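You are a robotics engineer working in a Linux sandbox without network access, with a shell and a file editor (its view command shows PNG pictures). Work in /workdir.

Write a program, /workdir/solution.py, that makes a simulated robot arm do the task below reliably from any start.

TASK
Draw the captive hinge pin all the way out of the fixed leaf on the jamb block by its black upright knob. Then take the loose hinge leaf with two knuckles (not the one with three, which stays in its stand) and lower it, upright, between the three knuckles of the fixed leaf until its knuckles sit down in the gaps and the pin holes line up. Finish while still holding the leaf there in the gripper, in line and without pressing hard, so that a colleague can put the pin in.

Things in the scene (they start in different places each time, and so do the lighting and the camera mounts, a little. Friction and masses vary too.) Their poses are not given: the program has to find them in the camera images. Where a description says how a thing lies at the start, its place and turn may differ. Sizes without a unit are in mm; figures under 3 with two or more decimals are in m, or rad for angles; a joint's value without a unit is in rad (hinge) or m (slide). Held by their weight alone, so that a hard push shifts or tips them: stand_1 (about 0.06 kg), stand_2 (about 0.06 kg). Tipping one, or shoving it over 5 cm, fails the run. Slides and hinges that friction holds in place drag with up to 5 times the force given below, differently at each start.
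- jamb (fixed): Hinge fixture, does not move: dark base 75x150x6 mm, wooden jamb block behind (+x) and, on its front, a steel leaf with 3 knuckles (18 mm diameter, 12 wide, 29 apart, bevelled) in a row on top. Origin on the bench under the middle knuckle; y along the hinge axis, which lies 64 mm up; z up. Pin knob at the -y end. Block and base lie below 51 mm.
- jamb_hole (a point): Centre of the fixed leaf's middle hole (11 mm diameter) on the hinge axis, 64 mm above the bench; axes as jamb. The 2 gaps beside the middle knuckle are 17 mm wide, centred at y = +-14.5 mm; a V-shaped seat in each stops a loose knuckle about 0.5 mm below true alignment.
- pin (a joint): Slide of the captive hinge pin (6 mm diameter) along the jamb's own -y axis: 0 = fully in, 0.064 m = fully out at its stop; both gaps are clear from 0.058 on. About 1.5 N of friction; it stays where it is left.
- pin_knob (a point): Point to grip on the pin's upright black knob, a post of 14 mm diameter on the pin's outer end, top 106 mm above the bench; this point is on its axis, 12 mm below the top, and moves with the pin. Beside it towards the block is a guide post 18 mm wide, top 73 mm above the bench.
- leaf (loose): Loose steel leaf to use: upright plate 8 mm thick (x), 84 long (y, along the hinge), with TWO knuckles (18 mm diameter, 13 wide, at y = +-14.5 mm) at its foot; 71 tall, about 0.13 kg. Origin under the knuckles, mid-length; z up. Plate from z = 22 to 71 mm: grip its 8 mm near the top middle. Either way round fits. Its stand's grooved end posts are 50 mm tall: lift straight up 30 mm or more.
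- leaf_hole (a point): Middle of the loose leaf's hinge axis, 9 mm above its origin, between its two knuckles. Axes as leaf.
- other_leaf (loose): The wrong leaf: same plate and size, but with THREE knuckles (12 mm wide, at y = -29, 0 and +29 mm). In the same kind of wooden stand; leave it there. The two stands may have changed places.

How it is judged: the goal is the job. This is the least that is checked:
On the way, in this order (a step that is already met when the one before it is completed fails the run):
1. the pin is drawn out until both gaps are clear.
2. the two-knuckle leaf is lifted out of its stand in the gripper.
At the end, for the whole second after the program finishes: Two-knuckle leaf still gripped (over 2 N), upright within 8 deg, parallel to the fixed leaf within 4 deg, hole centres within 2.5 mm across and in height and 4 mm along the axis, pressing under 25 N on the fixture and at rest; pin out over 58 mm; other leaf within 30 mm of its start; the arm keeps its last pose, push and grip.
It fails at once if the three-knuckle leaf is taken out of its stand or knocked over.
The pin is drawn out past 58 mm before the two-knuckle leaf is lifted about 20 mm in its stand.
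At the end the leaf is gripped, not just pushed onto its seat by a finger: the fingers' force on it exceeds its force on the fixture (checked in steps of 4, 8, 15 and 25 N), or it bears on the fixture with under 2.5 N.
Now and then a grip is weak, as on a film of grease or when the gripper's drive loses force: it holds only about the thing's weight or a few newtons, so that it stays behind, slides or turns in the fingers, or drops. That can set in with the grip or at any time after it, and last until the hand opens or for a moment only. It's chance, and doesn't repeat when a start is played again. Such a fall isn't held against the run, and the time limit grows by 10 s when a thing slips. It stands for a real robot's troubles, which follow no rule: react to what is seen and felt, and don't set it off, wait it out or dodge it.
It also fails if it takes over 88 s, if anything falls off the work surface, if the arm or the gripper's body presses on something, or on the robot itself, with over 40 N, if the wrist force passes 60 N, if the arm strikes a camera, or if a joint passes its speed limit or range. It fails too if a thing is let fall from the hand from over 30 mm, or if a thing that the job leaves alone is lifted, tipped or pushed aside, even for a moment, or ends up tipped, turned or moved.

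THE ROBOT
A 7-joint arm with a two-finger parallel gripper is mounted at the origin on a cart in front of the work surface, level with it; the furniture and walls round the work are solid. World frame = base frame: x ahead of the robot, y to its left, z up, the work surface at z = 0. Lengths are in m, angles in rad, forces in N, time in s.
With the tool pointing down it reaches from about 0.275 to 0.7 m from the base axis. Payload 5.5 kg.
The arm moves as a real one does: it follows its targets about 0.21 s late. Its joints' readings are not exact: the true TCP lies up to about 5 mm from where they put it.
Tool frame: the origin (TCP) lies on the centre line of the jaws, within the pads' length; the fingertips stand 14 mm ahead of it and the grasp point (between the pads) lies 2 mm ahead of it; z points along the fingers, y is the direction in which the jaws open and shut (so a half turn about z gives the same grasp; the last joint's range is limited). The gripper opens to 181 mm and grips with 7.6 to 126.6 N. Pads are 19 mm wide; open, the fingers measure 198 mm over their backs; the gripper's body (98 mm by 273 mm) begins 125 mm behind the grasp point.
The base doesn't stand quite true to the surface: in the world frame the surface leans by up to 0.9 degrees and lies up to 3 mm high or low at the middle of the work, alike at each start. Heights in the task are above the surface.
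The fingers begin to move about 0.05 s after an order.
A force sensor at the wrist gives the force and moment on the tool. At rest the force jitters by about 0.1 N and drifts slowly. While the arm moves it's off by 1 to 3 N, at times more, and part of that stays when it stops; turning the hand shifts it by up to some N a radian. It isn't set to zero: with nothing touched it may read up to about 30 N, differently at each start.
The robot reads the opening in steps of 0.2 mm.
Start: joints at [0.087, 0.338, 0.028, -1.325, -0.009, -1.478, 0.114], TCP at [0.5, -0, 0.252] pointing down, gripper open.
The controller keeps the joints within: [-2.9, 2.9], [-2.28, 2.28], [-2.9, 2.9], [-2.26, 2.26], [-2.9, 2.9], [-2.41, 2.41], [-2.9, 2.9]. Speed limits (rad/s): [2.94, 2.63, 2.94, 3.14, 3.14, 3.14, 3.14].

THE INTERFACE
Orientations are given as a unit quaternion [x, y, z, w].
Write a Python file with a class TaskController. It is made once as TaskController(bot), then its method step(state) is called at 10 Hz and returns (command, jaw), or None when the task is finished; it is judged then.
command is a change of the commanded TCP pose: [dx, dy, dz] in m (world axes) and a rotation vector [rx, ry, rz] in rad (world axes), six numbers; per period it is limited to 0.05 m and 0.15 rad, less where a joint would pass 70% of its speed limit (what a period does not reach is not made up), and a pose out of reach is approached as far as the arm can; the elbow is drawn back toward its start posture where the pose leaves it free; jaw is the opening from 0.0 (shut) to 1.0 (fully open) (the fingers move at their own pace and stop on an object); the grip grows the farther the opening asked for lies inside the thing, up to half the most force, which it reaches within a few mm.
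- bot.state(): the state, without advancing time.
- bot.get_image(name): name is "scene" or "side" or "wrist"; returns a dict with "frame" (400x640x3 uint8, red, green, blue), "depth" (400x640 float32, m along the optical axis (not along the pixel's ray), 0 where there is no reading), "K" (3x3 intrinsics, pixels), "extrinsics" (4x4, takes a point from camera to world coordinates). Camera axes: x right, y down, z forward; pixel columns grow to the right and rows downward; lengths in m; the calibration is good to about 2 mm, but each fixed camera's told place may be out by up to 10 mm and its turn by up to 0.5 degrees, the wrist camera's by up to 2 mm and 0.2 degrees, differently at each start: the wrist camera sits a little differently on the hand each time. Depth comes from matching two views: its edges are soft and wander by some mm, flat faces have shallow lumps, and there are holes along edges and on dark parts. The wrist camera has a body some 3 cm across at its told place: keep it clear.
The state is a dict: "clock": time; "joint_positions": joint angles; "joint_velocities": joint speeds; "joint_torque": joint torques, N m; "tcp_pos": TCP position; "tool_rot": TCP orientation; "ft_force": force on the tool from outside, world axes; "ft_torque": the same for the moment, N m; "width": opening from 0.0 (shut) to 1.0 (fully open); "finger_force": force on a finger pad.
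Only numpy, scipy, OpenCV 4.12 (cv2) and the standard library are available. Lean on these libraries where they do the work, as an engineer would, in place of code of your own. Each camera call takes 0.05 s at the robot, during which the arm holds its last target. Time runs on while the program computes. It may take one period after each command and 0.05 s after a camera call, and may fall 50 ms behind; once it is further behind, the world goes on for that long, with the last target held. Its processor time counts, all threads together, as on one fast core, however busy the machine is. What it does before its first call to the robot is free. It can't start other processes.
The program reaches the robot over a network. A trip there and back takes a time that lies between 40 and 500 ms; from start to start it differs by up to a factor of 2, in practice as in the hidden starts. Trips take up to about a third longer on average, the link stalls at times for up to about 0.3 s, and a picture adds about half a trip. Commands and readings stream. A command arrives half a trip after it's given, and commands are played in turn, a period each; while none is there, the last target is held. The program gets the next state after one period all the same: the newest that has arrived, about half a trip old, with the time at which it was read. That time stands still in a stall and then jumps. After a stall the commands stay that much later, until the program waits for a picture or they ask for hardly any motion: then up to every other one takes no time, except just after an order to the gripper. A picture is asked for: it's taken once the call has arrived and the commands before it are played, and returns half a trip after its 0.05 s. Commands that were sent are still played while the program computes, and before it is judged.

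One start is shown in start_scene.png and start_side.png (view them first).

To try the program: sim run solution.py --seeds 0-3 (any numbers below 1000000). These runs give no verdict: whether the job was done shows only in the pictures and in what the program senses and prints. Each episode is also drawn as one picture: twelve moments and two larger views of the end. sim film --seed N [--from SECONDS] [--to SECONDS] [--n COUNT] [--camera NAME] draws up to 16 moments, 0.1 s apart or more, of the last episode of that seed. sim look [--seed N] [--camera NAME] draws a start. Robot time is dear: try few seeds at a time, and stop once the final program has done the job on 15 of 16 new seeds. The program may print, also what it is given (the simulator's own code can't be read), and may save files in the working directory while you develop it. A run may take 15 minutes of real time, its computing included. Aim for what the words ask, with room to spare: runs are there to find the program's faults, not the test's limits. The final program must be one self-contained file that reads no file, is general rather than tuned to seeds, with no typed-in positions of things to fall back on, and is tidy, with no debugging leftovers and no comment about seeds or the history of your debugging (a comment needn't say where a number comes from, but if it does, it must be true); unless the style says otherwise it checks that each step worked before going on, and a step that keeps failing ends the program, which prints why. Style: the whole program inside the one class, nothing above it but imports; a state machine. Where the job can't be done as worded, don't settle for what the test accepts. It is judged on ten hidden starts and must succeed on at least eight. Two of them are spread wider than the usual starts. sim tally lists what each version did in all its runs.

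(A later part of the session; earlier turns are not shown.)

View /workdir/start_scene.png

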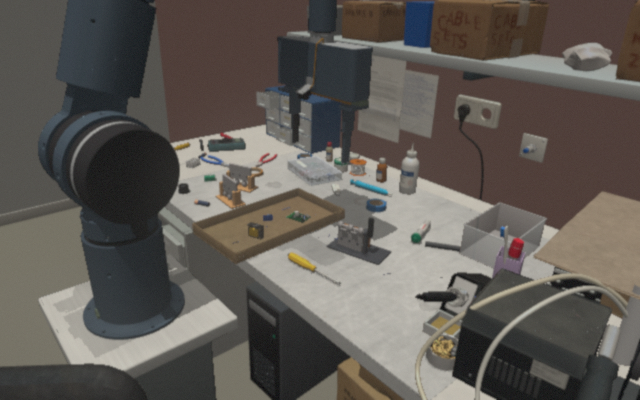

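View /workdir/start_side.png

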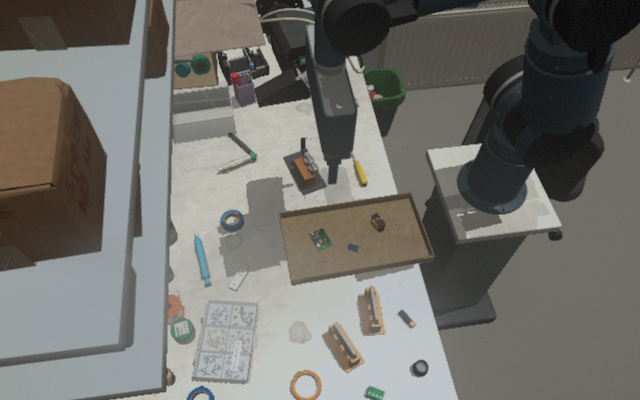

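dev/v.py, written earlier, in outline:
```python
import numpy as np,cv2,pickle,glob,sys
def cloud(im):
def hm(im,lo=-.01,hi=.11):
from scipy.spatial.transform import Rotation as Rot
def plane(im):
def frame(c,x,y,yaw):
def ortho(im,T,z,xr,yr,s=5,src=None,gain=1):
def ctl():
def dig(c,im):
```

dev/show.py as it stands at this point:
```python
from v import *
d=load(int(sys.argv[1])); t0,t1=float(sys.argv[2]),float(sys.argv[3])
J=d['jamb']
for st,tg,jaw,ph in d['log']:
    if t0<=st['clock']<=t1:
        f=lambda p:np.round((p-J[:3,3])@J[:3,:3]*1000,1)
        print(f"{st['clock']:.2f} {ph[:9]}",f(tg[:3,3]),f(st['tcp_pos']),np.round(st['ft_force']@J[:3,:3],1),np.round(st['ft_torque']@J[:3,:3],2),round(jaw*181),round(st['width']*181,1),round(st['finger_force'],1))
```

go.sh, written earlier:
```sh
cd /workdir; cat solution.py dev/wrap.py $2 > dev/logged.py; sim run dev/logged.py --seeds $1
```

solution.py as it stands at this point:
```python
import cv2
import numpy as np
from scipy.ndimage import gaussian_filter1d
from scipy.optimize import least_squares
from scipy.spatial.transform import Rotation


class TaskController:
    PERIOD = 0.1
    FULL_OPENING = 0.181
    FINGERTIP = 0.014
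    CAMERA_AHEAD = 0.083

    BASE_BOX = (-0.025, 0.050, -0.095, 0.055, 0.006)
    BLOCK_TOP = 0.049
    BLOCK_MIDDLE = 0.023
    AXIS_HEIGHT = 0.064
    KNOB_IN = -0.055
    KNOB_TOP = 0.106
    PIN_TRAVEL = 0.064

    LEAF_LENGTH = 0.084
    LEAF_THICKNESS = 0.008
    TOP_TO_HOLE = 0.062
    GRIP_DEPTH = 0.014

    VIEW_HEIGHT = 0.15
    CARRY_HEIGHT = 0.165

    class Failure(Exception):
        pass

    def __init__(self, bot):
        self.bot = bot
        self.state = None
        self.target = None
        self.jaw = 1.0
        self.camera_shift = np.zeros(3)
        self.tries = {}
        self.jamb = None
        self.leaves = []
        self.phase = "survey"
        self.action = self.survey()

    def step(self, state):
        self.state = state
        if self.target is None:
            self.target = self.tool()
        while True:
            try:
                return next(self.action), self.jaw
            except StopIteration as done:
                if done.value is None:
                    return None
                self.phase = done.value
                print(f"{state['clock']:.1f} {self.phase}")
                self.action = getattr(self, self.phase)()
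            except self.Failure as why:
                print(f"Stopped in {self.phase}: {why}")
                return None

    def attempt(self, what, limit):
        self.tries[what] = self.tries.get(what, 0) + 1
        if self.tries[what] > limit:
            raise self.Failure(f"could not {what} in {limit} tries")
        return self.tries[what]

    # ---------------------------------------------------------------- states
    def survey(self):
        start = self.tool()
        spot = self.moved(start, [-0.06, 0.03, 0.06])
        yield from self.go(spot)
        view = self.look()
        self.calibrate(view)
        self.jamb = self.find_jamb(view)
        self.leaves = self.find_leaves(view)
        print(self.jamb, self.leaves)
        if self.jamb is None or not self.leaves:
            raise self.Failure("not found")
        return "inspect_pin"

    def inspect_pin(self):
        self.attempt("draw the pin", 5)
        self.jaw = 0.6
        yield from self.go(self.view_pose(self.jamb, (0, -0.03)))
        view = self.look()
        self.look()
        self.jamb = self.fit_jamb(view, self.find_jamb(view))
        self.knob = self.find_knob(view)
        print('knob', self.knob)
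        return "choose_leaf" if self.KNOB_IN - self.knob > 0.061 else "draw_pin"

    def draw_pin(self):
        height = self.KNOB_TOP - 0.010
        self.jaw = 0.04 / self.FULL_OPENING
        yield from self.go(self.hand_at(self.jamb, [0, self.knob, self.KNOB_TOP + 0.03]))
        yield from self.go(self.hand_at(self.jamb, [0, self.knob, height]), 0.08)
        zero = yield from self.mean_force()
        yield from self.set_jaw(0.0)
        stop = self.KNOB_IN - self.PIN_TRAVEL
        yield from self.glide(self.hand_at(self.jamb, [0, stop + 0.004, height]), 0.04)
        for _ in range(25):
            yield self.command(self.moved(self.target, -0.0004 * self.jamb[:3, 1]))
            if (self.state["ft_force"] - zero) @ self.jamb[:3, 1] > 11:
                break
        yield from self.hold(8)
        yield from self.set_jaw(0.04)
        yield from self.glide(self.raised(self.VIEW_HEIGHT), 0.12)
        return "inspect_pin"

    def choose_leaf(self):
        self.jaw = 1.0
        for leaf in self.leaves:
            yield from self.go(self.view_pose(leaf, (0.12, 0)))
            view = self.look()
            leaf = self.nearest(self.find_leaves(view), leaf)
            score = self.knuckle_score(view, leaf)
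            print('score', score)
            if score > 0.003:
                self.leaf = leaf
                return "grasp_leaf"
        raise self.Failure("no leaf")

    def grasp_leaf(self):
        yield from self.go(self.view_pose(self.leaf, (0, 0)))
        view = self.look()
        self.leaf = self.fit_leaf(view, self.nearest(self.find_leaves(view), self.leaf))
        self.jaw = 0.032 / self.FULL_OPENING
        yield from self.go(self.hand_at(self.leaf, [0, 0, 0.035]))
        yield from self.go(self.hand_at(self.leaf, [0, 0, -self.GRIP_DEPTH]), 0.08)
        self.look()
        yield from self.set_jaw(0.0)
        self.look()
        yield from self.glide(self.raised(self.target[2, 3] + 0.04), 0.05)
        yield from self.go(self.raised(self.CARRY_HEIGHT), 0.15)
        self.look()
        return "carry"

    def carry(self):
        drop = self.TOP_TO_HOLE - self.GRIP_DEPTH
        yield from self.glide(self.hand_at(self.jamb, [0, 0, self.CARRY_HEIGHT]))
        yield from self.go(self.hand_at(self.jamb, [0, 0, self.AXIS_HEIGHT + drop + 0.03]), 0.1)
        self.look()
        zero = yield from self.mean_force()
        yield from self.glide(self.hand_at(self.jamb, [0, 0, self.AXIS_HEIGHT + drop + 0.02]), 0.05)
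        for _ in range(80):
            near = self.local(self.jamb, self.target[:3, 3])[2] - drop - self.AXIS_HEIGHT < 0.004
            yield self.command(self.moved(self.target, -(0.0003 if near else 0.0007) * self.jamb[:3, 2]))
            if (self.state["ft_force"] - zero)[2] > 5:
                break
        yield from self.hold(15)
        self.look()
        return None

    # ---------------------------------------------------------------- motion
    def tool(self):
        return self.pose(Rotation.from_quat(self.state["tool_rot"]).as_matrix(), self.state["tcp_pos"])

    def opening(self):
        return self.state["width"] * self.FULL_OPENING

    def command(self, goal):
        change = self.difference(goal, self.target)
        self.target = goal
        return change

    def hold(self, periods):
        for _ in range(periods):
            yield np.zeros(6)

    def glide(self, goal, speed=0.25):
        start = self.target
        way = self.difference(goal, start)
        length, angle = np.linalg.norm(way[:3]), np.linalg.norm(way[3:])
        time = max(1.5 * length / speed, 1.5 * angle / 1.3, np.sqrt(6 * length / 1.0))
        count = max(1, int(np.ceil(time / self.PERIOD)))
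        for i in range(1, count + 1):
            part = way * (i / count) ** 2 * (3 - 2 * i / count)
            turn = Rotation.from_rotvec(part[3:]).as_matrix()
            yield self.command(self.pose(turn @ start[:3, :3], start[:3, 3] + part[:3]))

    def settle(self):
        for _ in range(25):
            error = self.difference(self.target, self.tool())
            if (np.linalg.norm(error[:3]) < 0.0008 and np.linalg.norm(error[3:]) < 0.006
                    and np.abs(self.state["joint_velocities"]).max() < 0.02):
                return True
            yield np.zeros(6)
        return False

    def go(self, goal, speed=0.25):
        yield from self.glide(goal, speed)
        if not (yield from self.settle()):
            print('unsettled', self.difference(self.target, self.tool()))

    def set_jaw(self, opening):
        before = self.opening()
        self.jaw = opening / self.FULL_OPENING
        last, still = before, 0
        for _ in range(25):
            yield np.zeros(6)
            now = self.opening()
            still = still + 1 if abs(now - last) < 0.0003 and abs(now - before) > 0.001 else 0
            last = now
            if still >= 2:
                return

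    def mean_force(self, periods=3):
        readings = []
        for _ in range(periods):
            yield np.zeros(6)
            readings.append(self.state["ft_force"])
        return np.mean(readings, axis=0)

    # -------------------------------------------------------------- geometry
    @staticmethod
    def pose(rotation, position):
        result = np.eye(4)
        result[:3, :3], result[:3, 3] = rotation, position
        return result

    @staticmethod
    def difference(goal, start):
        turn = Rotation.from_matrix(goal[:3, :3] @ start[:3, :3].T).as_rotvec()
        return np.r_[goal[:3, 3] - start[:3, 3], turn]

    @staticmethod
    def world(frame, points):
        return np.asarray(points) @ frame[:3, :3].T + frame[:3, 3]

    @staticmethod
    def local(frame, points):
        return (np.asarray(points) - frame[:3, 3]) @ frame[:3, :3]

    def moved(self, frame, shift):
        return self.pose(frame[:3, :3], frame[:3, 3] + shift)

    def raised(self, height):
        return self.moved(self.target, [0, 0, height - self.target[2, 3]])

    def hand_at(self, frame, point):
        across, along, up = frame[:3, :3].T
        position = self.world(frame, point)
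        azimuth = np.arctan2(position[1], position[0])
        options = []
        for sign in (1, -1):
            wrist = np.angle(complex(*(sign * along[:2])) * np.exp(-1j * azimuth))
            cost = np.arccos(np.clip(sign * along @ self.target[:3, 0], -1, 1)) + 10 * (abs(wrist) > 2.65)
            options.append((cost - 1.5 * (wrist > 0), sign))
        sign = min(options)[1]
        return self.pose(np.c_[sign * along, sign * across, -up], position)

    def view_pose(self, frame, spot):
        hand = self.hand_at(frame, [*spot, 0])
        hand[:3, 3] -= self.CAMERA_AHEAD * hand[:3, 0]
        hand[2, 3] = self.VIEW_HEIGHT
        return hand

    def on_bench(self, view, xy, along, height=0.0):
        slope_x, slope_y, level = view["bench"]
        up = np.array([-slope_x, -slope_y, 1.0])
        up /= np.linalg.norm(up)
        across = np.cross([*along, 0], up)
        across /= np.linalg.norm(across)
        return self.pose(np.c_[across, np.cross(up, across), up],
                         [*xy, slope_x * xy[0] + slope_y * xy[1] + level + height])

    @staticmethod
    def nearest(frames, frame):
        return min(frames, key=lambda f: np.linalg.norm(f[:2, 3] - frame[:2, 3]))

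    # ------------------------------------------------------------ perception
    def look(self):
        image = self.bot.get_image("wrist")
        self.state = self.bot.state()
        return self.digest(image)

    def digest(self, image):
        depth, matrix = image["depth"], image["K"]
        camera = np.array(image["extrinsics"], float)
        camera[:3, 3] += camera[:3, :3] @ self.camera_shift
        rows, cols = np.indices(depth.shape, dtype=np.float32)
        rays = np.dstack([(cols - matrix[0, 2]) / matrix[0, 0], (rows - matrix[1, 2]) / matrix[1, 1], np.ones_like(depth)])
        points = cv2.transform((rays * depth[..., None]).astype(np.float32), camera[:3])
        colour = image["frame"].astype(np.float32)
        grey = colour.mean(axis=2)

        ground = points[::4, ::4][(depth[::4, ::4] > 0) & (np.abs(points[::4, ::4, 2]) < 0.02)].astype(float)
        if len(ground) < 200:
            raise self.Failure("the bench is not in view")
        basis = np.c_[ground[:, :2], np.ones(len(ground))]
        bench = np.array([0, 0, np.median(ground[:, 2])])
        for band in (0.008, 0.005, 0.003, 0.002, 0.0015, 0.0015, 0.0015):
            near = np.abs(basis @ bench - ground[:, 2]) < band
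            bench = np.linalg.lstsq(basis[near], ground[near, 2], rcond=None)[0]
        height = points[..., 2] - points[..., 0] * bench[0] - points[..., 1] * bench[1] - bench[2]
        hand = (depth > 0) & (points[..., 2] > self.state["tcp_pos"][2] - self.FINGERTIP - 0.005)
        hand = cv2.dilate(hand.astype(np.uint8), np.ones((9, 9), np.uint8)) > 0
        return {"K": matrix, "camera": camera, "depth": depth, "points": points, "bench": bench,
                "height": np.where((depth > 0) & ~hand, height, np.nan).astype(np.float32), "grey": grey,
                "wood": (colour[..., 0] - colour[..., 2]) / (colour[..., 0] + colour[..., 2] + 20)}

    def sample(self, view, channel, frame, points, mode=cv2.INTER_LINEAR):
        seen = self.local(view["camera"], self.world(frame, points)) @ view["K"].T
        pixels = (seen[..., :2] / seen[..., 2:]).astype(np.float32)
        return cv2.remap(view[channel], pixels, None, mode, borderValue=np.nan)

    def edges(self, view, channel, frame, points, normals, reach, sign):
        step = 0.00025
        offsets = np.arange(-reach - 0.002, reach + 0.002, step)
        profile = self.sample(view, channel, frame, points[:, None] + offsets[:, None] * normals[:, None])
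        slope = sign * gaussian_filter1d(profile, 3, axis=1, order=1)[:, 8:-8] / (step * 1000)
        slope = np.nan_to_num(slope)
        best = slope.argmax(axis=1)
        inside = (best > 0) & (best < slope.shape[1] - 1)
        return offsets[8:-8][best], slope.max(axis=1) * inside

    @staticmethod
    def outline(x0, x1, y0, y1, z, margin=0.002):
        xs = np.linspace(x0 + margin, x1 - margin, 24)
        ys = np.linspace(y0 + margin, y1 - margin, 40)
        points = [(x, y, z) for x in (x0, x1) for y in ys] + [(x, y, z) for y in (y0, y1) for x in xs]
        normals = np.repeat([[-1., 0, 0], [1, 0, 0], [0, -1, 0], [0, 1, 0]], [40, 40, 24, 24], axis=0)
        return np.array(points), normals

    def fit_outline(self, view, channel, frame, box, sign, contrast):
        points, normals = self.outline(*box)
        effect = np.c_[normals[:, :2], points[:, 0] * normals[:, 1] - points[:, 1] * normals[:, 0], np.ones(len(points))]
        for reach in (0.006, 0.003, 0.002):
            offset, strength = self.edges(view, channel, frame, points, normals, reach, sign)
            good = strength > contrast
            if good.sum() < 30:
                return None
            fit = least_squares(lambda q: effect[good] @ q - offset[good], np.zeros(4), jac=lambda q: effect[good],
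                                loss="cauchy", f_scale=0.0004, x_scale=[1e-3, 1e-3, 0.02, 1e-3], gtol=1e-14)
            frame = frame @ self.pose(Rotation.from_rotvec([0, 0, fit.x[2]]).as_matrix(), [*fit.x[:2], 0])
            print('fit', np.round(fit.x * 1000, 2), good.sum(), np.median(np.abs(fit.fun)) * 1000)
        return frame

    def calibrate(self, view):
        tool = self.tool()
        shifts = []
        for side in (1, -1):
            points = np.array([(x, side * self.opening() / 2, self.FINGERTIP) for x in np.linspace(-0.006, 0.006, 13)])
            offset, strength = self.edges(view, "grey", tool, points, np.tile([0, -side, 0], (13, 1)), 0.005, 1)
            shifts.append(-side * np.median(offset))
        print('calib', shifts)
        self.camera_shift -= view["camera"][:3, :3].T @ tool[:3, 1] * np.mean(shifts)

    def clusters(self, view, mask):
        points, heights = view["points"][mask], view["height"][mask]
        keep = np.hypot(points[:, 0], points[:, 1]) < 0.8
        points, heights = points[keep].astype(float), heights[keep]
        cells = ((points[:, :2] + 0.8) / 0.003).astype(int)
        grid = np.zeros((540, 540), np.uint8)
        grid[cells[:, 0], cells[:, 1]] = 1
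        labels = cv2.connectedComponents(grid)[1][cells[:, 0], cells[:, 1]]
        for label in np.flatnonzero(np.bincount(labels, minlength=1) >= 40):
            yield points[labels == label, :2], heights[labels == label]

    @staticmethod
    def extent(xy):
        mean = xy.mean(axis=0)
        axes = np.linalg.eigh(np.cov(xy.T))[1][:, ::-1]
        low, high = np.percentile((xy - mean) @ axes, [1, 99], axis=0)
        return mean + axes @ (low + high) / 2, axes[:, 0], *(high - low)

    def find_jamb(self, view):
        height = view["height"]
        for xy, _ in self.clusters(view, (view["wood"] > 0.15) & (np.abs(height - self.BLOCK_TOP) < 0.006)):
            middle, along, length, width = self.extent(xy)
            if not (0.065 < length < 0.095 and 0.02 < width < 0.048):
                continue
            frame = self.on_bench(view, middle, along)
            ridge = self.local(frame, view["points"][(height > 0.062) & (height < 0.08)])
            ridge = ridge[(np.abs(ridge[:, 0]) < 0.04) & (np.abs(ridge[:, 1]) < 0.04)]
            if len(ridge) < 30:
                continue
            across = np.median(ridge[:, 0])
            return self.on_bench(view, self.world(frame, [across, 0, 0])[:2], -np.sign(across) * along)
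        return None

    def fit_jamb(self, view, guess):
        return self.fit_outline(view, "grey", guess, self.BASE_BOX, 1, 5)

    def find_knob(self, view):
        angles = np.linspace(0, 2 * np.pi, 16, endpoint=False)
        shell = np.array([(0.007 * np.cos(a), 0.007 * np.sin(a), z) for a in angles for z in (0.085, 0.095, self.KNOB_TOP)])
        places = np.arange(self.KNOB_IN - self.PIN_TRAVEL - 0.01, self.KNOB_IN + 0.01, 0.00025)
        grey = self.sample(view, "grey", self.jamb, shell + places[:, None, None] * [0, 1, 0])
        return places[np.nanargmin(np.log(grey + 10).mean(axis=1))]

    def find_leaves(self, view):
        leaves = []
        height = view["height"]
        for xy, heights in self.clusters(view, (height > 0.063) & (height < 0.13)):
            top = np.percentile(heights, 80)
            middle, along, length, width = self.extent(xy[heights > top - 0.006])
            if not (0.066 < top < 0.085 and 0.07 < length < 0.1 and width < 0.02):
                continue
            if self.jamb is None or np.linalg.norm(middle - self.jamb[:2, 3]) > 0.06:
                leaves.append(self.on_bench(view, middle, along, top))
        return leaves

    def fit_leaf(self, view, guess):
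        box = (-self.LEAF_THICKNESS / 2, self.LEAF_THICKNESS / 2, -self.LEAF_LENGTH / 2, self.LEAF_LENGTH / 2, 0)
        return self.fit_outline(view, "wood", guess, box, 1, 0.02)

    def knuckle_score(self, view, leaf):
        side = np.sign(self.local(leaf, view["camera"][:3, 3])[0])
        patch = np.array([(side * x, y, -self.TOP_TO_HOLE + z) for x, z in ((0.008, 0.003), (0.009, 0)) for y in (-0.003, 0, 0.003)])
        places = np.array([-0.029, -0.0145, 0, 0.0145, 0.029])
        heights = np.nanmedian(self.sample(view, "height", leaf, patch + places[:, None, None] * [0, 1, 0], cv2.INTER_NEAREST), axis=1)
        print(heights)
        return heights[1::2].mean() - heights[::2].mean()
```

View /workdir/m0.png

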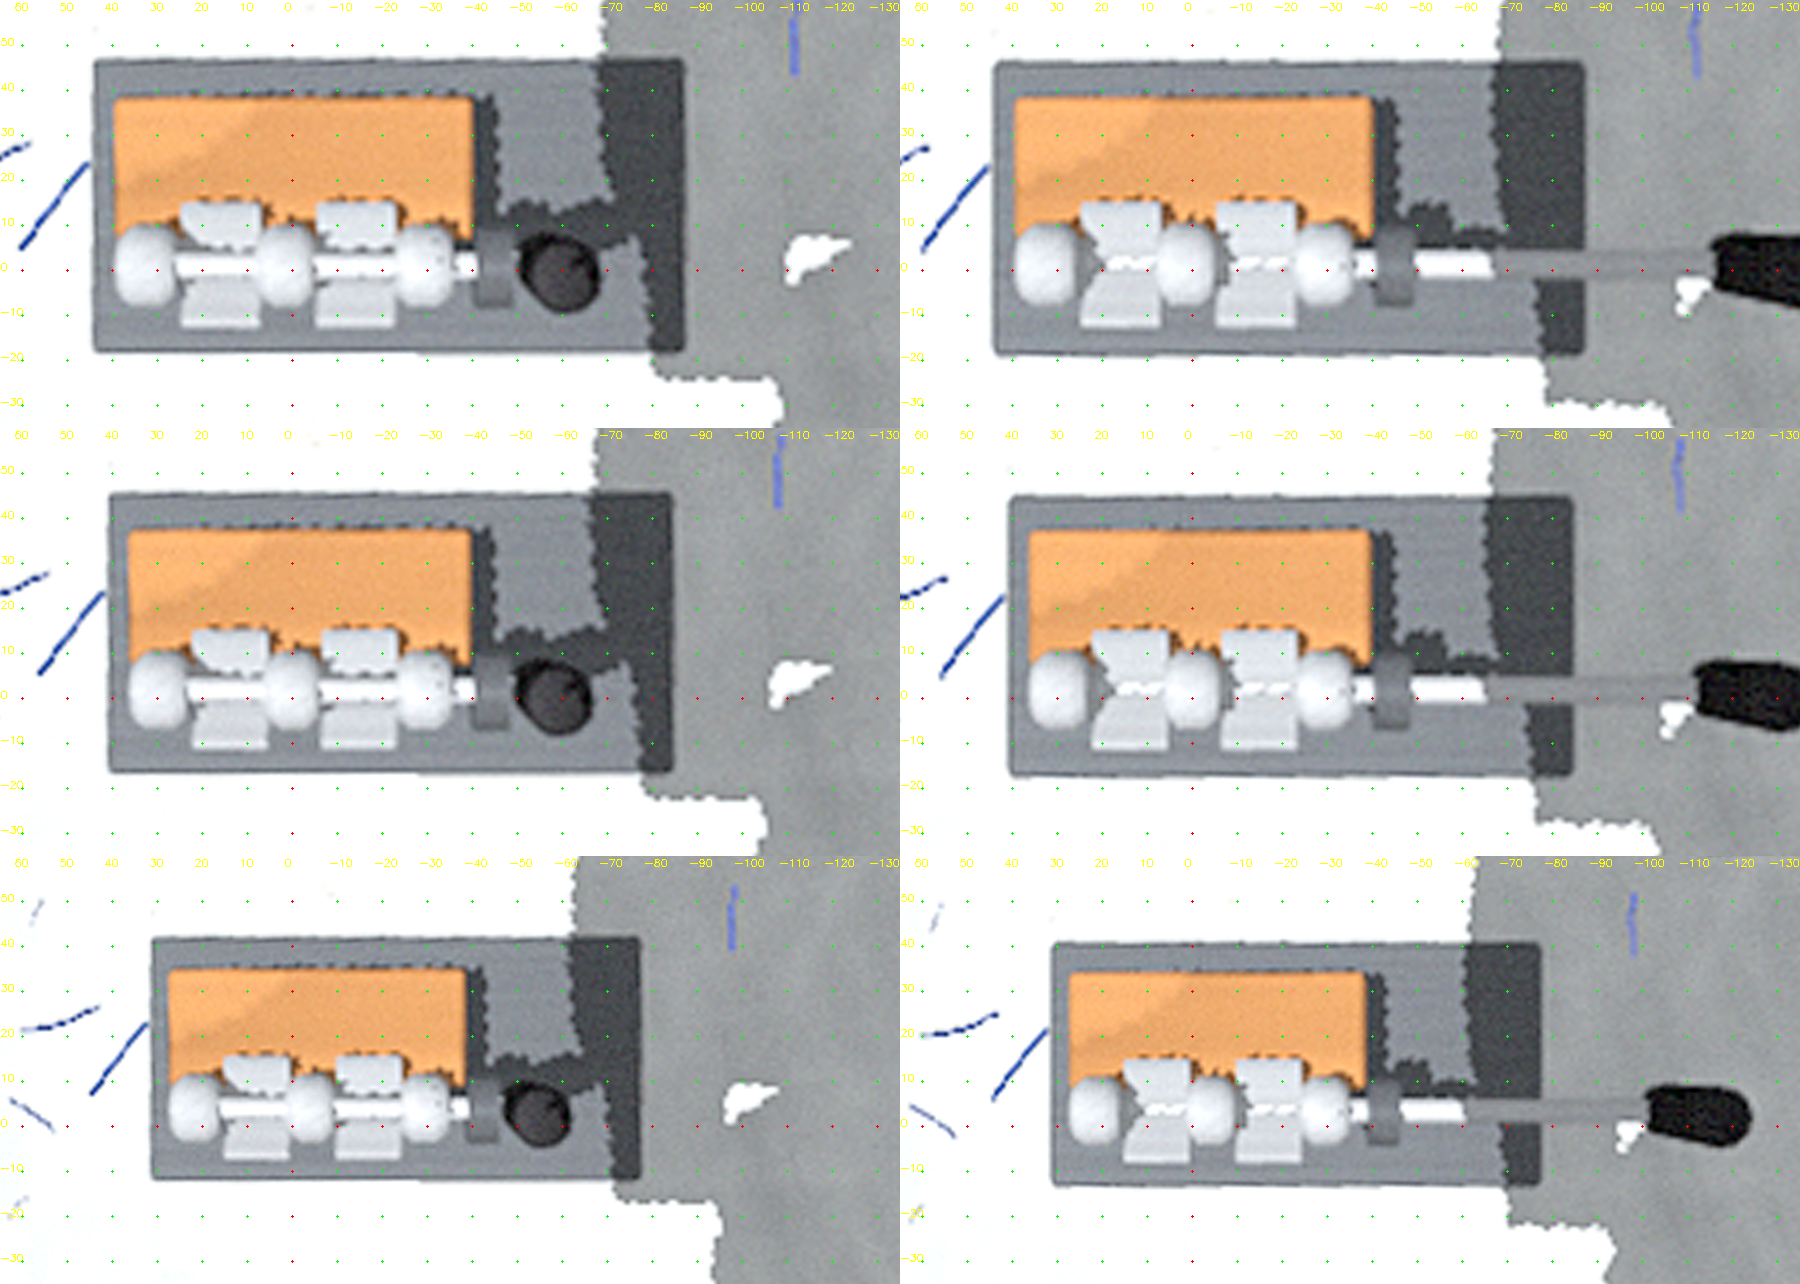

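```bash
cd /workdir; cat > dev/t.py <<'E'
from v import *
import io,contextlib
d=load();c=ctl();acc=[]
for i in d['ims'][1:]:
    v=dig(c,i)
    with contextlib.redirect_stdout(io.StringIO()): J=c.fit_jamb(v,c.find_jamb(v))
    def e(ch,pts,n,sg,r=.003):
        pts=np.array(pts)/1000;o,s=c.edges(v,ch,J,pts,np.tile(n,(len(pts),1)),r,sg);return round(o.mean()*1000,2)
    L=np.linspace
    print('pin',e('grey',[(3,y,64) for y in L(-63,-52,12)],[1,0,0],-1),e('grey',[(-3,y,64) for y in L(-63,-52,12)],[1,0,0],1),
     'blk',e('wood',[(38,y,49) for y in L(-30,30,30)],[1,0,0],-1),e('wood',[(x,40,49) for x in L(15,35,12)],[0,1,0],-1),e('wood',[(x,-40,49) for x in L(15,35,12)],[0,1,0],1),
     'seat',e('wood',[(13,y,62) for y in np.r_[L(-20,-9,8),L(9,20,8)]],[1,0,0],1),e('grey',[(-13,y,62) for y in np.r_[L(-20,-9,8),L(9,20,8)]],[1,0,0],1), 'h',np.nanmedian(v['height'][(v['wood']>.2)&(abs(v['height']-.049)<.004)]))
    P=c.local(J,v['points'][v['height']>.1]);print('   knob',len(P),np.median(P,0)*1000)
    if len(acc)<9 and i is not d['ims'][1] and i is not d['ims'][2]: acc.append(ortho(i,J,64,(-30,30),(-135,55),s=9).astype(float))
cv2.imwrite('m0.png',np.mean(acc,0))
E
python3 dev/t.py
```

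View /workdir/m0.png

```text
pin -0.25 -1.06 blk -0.63 -0.17 -0.23 seat 1.14 0.23 h 0.049295343
   knob 98 [  1.6388 -54.7661 105.0797]
pin 0.35 -2.1 blk -0.62 -0.19 -0.23 seat 1.13 0.2 h 0.04923102
   knob 109 [  1.6434 -54.7421 104.8609]
pin 0.54 1.1 blk -0.59 -0.27 -0.48 seat 1.06 0.2 h 0.049276996
   knob 81 [   0.3729 -116.6716  104.6351]
pin 0.52 1.19 blk -0.62 -0.25 -0.44 seat 1.0 0.22 h 0.049217056
   knob 92 [   0.7341 -115.6692  104.7574]
pin 0.52 1.13 blk -0.6 -0.02 -0.23 seat 1.0 0.22 h 0.049298704
   knob 107 [   1.2993 -116.0197  104.7931]
pin 0.5 1.15 blk -0.6 -0.25 -0.25 seat 1.0 0.19 h 0.04918818
   knob 79 [   2.2505 -115.7005  104.3045]
pin 0.5 1.17 blk -0.6 0.0 -0.25 seat 1.08 0.2 h 0.049341954
   knob 80 [   2.1834 -116.576   104.482 ]
pin 0.52 1.17 blk -0.58 -0.1 -0.25 seat 1.11 0.19 h 0.0493061
   knob 93 [   1.3678 -115.7516  104.7019]
pin 0.52 1.19 blk -0.61 -0.25 -0.5 seat 1.03 0.19 h 0.049162854
   knob 76 [   0.3132 -116.267   103.988 ]
pin 0.56 1.19 blk -0.58 -0.25 -0.48 seat 1.05 0.19 h 0.04927464
   knob 109 [   1.3607 -116.2283  104.862 ]
[ WARN:0@0.975] global loadsave.cpp:1063 imwrite_ Unsupported depth image for selected encoder is fallbacked to CV_8U.
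```

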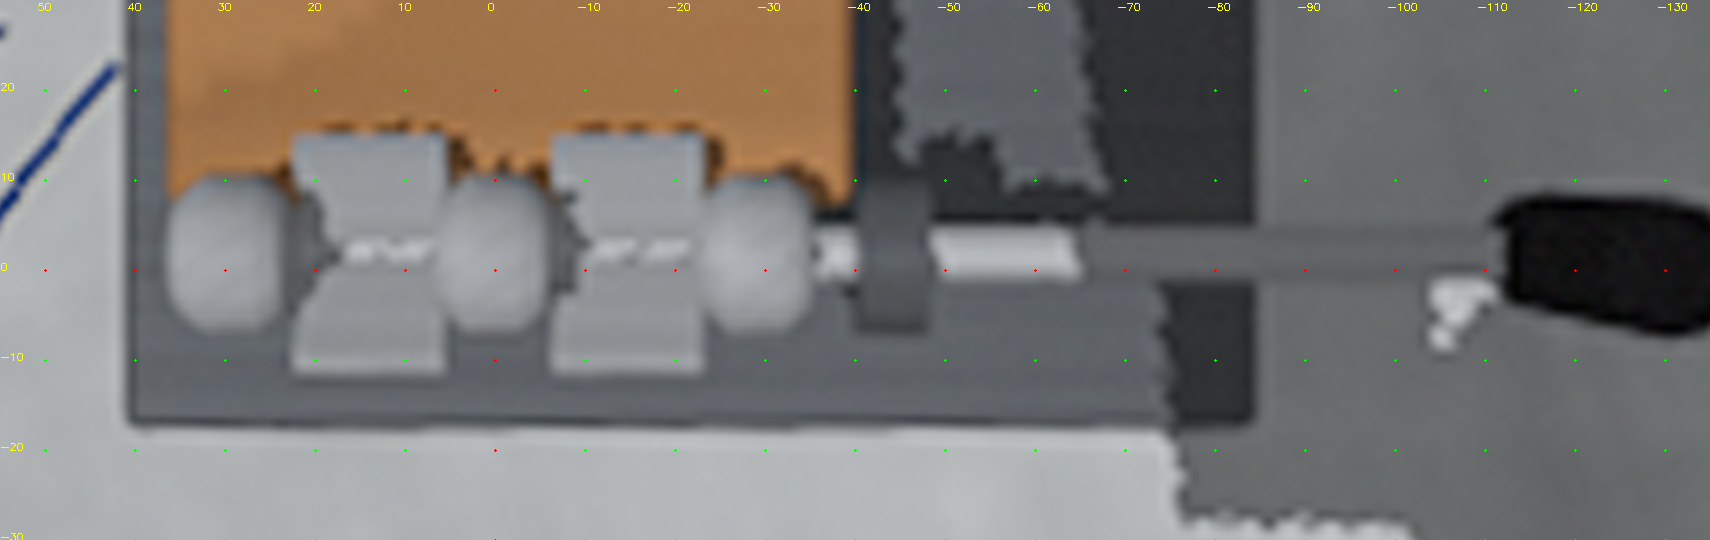

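```bash
cd /workdir; python3 - <<'E'
s=open('solution.py').read()
s=s.replace("(-0.025, 0.050, -0.095","(-0.0257, 0.0493, -0.095")
s=s.replace("""        start = self.tool()
        spot = self.moved(start, [-0.06, 0.03, 0.06])
        yield from self.go(spot)
""","        yield from self.hold(1)\n")
s=s.replace("        print(self.jamb, self.leaves)\n","")
s=s.replace("(0, -0.03)))\n        view = self.look()\n        self.look()","(0, -0.07)))\n        view = self.look()")
s=s.replace("self.knob > 0.061","self.knob > 0.059")
s=s.replace("(0.085, 0.095, self.KNOB_TOP)","(0.072, 0.088, 0.103)")
s=s.replace("""        yield from self.set_jaw(0.0)
        stop""","""        yield from self.grip(0.014)
        stop""")
s=s.replace("""[0, stop + 0.004, height]), 0.04)
        for _ in range(25):
            yield self.command(self.moved(self.target, -0.0004 * self.jamb[:3, 1]))
            if (self.state["ft_force"] - zero) @ self.jamb[:3, 1] > 11:
                break
        yield from self.hold(8)
""","""[0, stop - 0.0015, height]), 0.05)
        yield from self.hold(14)
""")
s=s.replace("""        self.look()
        yield from self.set_jaw(0.0)
        self.look()""","""        self.look()
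        yield from self.grip(0.008)
        self.look()""")
s=s.replace("""    def mean_force(""","""    def grip(self, thickness):
        for gap in (0.008, 0.006, 0.0045, 0.003, 0.002, 0.001, 0.0, -0.001, -0.002):
            self.jaw = (thickness + gap) / self.FULL_OPENING
            yield np.zeros(6)
        self.jaw = 0.0
        yield from self.hold(7)

    def mean_force(""")
open('solution.py','w').write(s)
E
sh dev/go.sh 1;  python3 dev/show.py -1 0 99 > log.txt; grep draw log.txt | tail -75 | awk 'NR%2'; grep grasp log.txt | tail -55| awk 'NR%2'; grep carry log.txt | tail -95
```

```text
seed 1: stopped at 25.34 s: the force at the wrist passed 60 N (25.34 s)
  peaks (forces smoothed over 0.04 s; joint_speed as a share of its limit): {'wrist_N': 61.61, 'joint_speed': 0.49}
  printed:
    /workdir/data/r_1799214198.87.pkl
    calib [np.float64(-0.0002500000000000063), np.float64(-0.0009999999999999948)]
    0.0 inspect_pin
    unsettled [-2.81669940e-04  5.58348049e-05 -4.31720339e-04 -9.79473302e-04
     -3.10825827e-04  8.26179892e-05]
    fit [-0.67 -0.72 22.85 -0.62] 125 0.19935779756761096
    fit [ 0.03  0.02 -0.31 -0.64] 127 0.1647502016149349
    fit [-0.01 -0.01  0.03 -0.66] 127 0.16408359923048346
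    knob -0.05624999999999994
    5.2 draw_pin
    16.2 inspect_pin
    fit [-1.47 -0.45 10.62 -0.62] 124 0.19185097169267312
    fit [ 0.   -0.05 -0.19 -0.63] 125 0.16702774859937242
    fit [-0.   -0.02 -0.14 -0.63] 123 0.1375406545725857
    knob -0.050999999999999934
    17.4 draw_pin
seed 1 drawn, picture: /workdir/pics/film_3_1.png
1 run
60.92 draw_pin [   0. -115.  136.] [   0.6 -115.1  136.8] [-5.3  0.6 -9.9] [-0.02  0.1   0.01] 40 40.1 0.0
61.11 draw_pin [  -0.  -115.   134.3] [   0.4 -115.1  136.6] [ -5.7   0.5 -10.3] [-0.01  0.09  0.01] 40 40.1 0.0
61.32 draw_pin [   0.  -115.   123.3] [   0.3 -114.9  136.2] [ -5.4   0.6 -10.2] [-0.    0.09  0.  ] 40 40.1 0.0
61.51 draw_pin [   0.  -115.   108.7] [   0.3 -114.8  136.2] [ -5.5   0.4 -10.3] [-0.01  0.1   0.01] 40 40.1 0.0
61.71 draw_pin [   0.  -115.    97.7] [   0.6 -115.   135.7] [ -5.4   0.6 -10.1] [-0.01  0.09  0.01] 40 40.1 0.0
61.92 draw_pin [   0. -115.   96.] [   0.4 -115.6  128.2] [-5.8  0.6 -9.8] [0.02 0.1  0.01] 40 40.1 0.0
62.12 draw_pin [   0. -115.   96.] [   0.  -116.2  114.9] [ -5.4   0.5 -10. ] [-0.    0.12  0.01] 40 40.1 0.0
62.32 draw_pin [   0. -115.   96.] [  -0.3 -116.5  102.6] [ -5.7   0.6 -10.5] [-0.01  0.09  0.01] 40 40.1 0.0
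62.52 draw_pin [   0. -115.   96.] [   0.  -115.4   97.4] [ -5.4   0.9 -10.4] [-0.    0.1   0.01] 40 40.1 0.0
62.71 draw_pin [   0. -115.   96.] [   0.5 -115.    96.9] [ -5.6   0.6 -10.4] [-0.01  0.11  0.01] 40 40.1 0.0
62.92 draw_pin [   0. -115.   96.] [   0.4 -115.    96.6] [ -6.1   0.6 -10.2] [-0.    0.1   0.01] 40 40.1 0.0
63.12 draw_pin [   0. -115.   96.] [   0.3 -115.    96.5] [ -5.7   0.6 -10.1] [-0.01  0.11  0.01] 40 40.1 0.0
63.32 draw_pin [   0. -115.   96.] [   0.2 -115.    96.4] [ -5.6   0.7 -10.1] [-0.01  0.11  0.02] 0 40.1 0.0
63.51 draw_pin [   0. -115.   96.] [   0.2 -115.    96.4] [ -5.7   0.6 -10.2] [0.   0.1  0.01] 0 40.1 0.0
63.72 draw_pin [   0. -115.   96.] [   0.2 -115.    96.4] [ -5.7   0.3 -10.2] [-0.01  0.09  0.01] 0 32.6 0.0
63.92 draw_pin [   0. -115.   96.] [   0.5 -114.9   96.4] [-5.7  0.2 -8.7] [-0.15  0.11  0.01] 0 13.2 63.3
64.12 draw_pin [   0.  -115.4   96. ] [   0.5 -114.9   96.4] [-5.6 -0.5 -8.8] [-0.37  0.12 -0.  ] 0 13.2 63.3
64.32 draw_pin [   0.  -116.2   96. ] [   0.5 -115.    96.4] [ -2.7   0.8 -11.8] [ 0.02 -0.71  0.03] 0 13.2 63.3
64.52 draw_pin [   0. -117.   96.] [   0.5 -114.9   96.4] [ -2.8   0.2 -11.8] [-0.17 -0.67  0.01] 0 13.2 63.3
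64.72 draw_pin [   0.  -117.8   96. ] [   0.5 -115.    96.3] [-2.6  0.8 -2.4] [ 0.01 -0.72 -0.  ] 0 13.2 63.3
64.92 draw_pin [   0.  -118.6   96. ] [   0.5 -115.    96.3] [-2.7  1.   2.3] [ 0.1  -0.68 -0.02] 0 13.2 63.3
65.12 draw_pin [   0.  -119.4   96. ] [   0.5 -115.    96.3] [-1.8  5.2  1. ] [ 1.24 -0.94 -0.04] 0 13.2 63.3
65.31 draw_pin [   0.  -120.2   96. ] [   0.4 -115.    96.3] [-0.4  3.6  0.9] [ 0.85 -1.36 -0.05] 0 13.2 63.3
65.52 draw_pin [   0. -121.   96.] [   0.4 -115.    96.3] [0.2 4.3 2.2] [ 0.96 -1.49 -0.06] 0 13.2 63.3
65.57 draw_pin [   0.  -121.8   96. ] [   0.4 -115.    96.2] [ 0.3  5.3 10.2] [ 1.26 -1.55 -0.07] 0 13.2 63.3
65.92 draw_pin [   0.  -122.2   96. ] [   0.4 -115.2   96.1] [ 2.4 12.2 19.9] [ 3.15 -2.11 -0.09] 0 13.2 63.3
66.12 draw_pin [   0.  -122.2   96. ] [   0.4 -115.2   96.1] [ 3.  14.  22.2] [ 3.68 -2.25 -0.09] 0 13.2 63.3
66.32 draw_pin [   0.  -122.2   96. ] [   0.3 -115.3   96.1] [ 3.9 17.8 25.8] [ 4.75 -2.54 -0.09] 0 13.2 63.3
66.52 draw_pin [   0.  -122.2   96. ] [   0.3 -115.4   96. ] [ 5.3 22.2 30.1] [ 5.94 -2.87 -0.13] 0 13.2 63.3
66.71 draw_pin [   0.  -122.2   96. ] [   0.3 -115.4   96.1] [ 3.1 23.6 28.8] [ 6.37 -2.27 -0.12] 40 13.2 63.3
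66.92 draw_pin [   0.  -122.2   96. ] [   0.4 -115.5   96.1] [ 1.9 23.9 27.3] [ 6.45 -1.92 -0.12] 40 13.2 63.3
67.12 draw_pin [   0.  -122.2   96. ] [   0.4 -115.5   96.1] [ 1.9 24.2 27.1] [ 6.47 -1.91 -0.13] 40 13.2 63.3
67.32 draw_pin [   0.  -122.2   96. ] [  -0.6 -117.2   95.2] [ -6.2  -0.  -10.6] [-0.05  0.15  0.01] 40 31.5 0.0
67.51 draw_pin [   0.  -122.2   96. ] [  -1.7 -119.3   94.7] [ -5.7   0.6 -10.7] [-0.    0.1   0.01] 40 39.9 0.0
67.72 draw_pin [  -0.  -122.2   99. ] [  -1.3 -121.5   95.2] [ -5.6   0.5 -10.2] [-0.    0.09  0.01] 40 40.1 0.0
67.90 draw_pin [  -0.1 -122.3  117.1] [  -0.3 -122.1   95.8] [ -5.5   0.9 -10.2] [-0.01  0.1   0.02] 40 40.1 0.0
68.11 draw_pin [  -0.1 -122.3  139. ] [  -0.1 -122.3   96. ] [ -5.8   0.8 -10.1] [-0.01  0.09  0.02] 40 40.1 0.0
68.32 draw_pin [  -0.1 -122.4  149.6] [  -0.4 -122.4   96.3] [ -5.9   0.4 -10.5] [-0.    0.07  0.01] 40 40.1 0.0
```

View /workdir/pics/film_3_1.png

```bash
cd /workdir; sim film --seed 1 --from 13 --to 19 --n 6 --camera wrist
```

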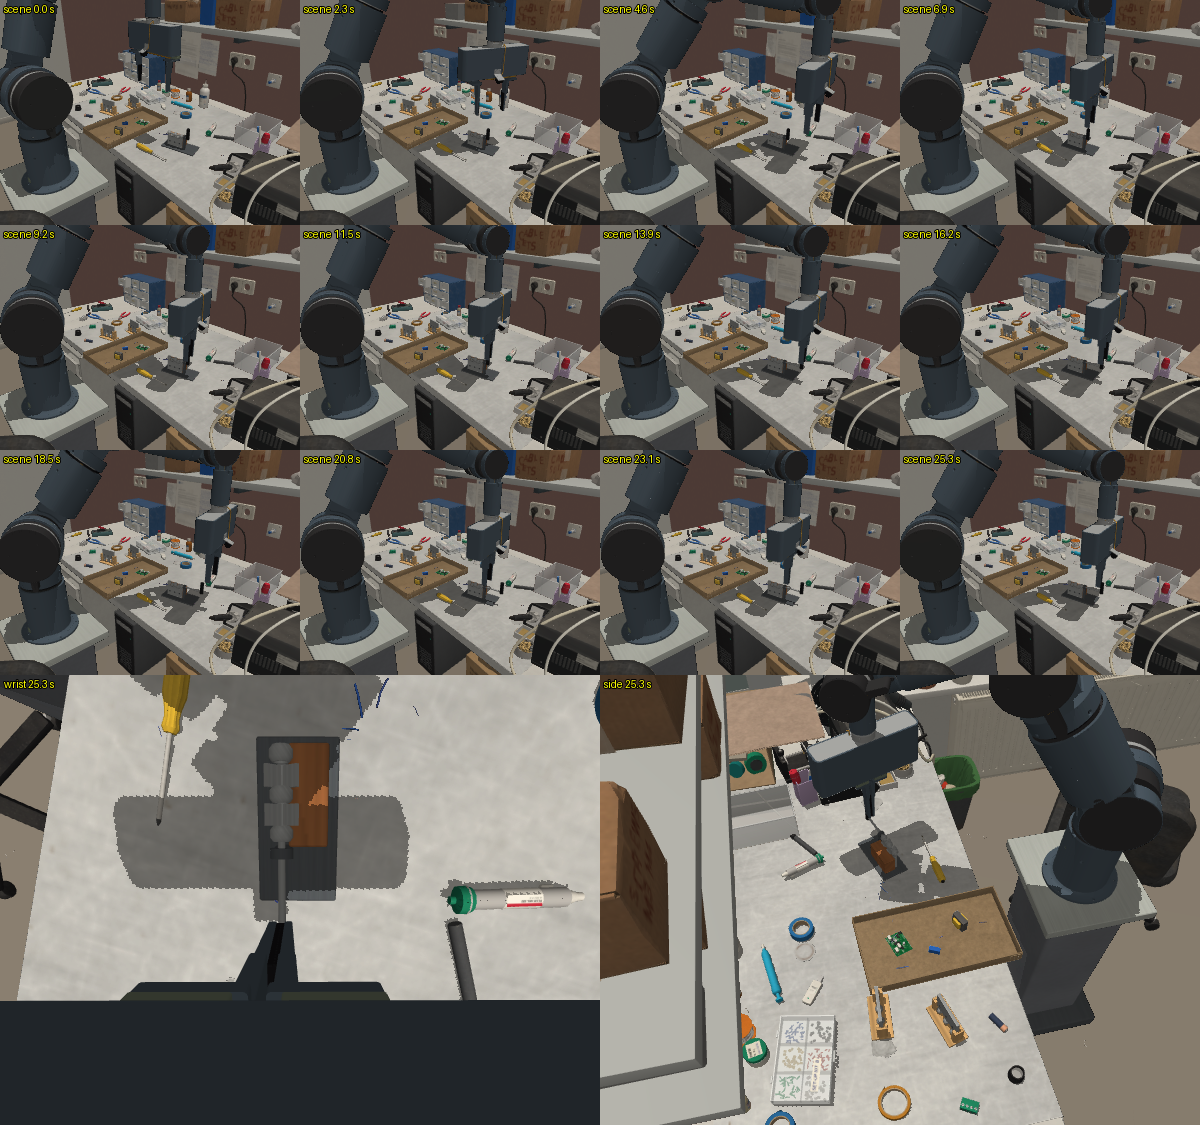

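```text
picture: /workdir/pics/part_0_1.png
```

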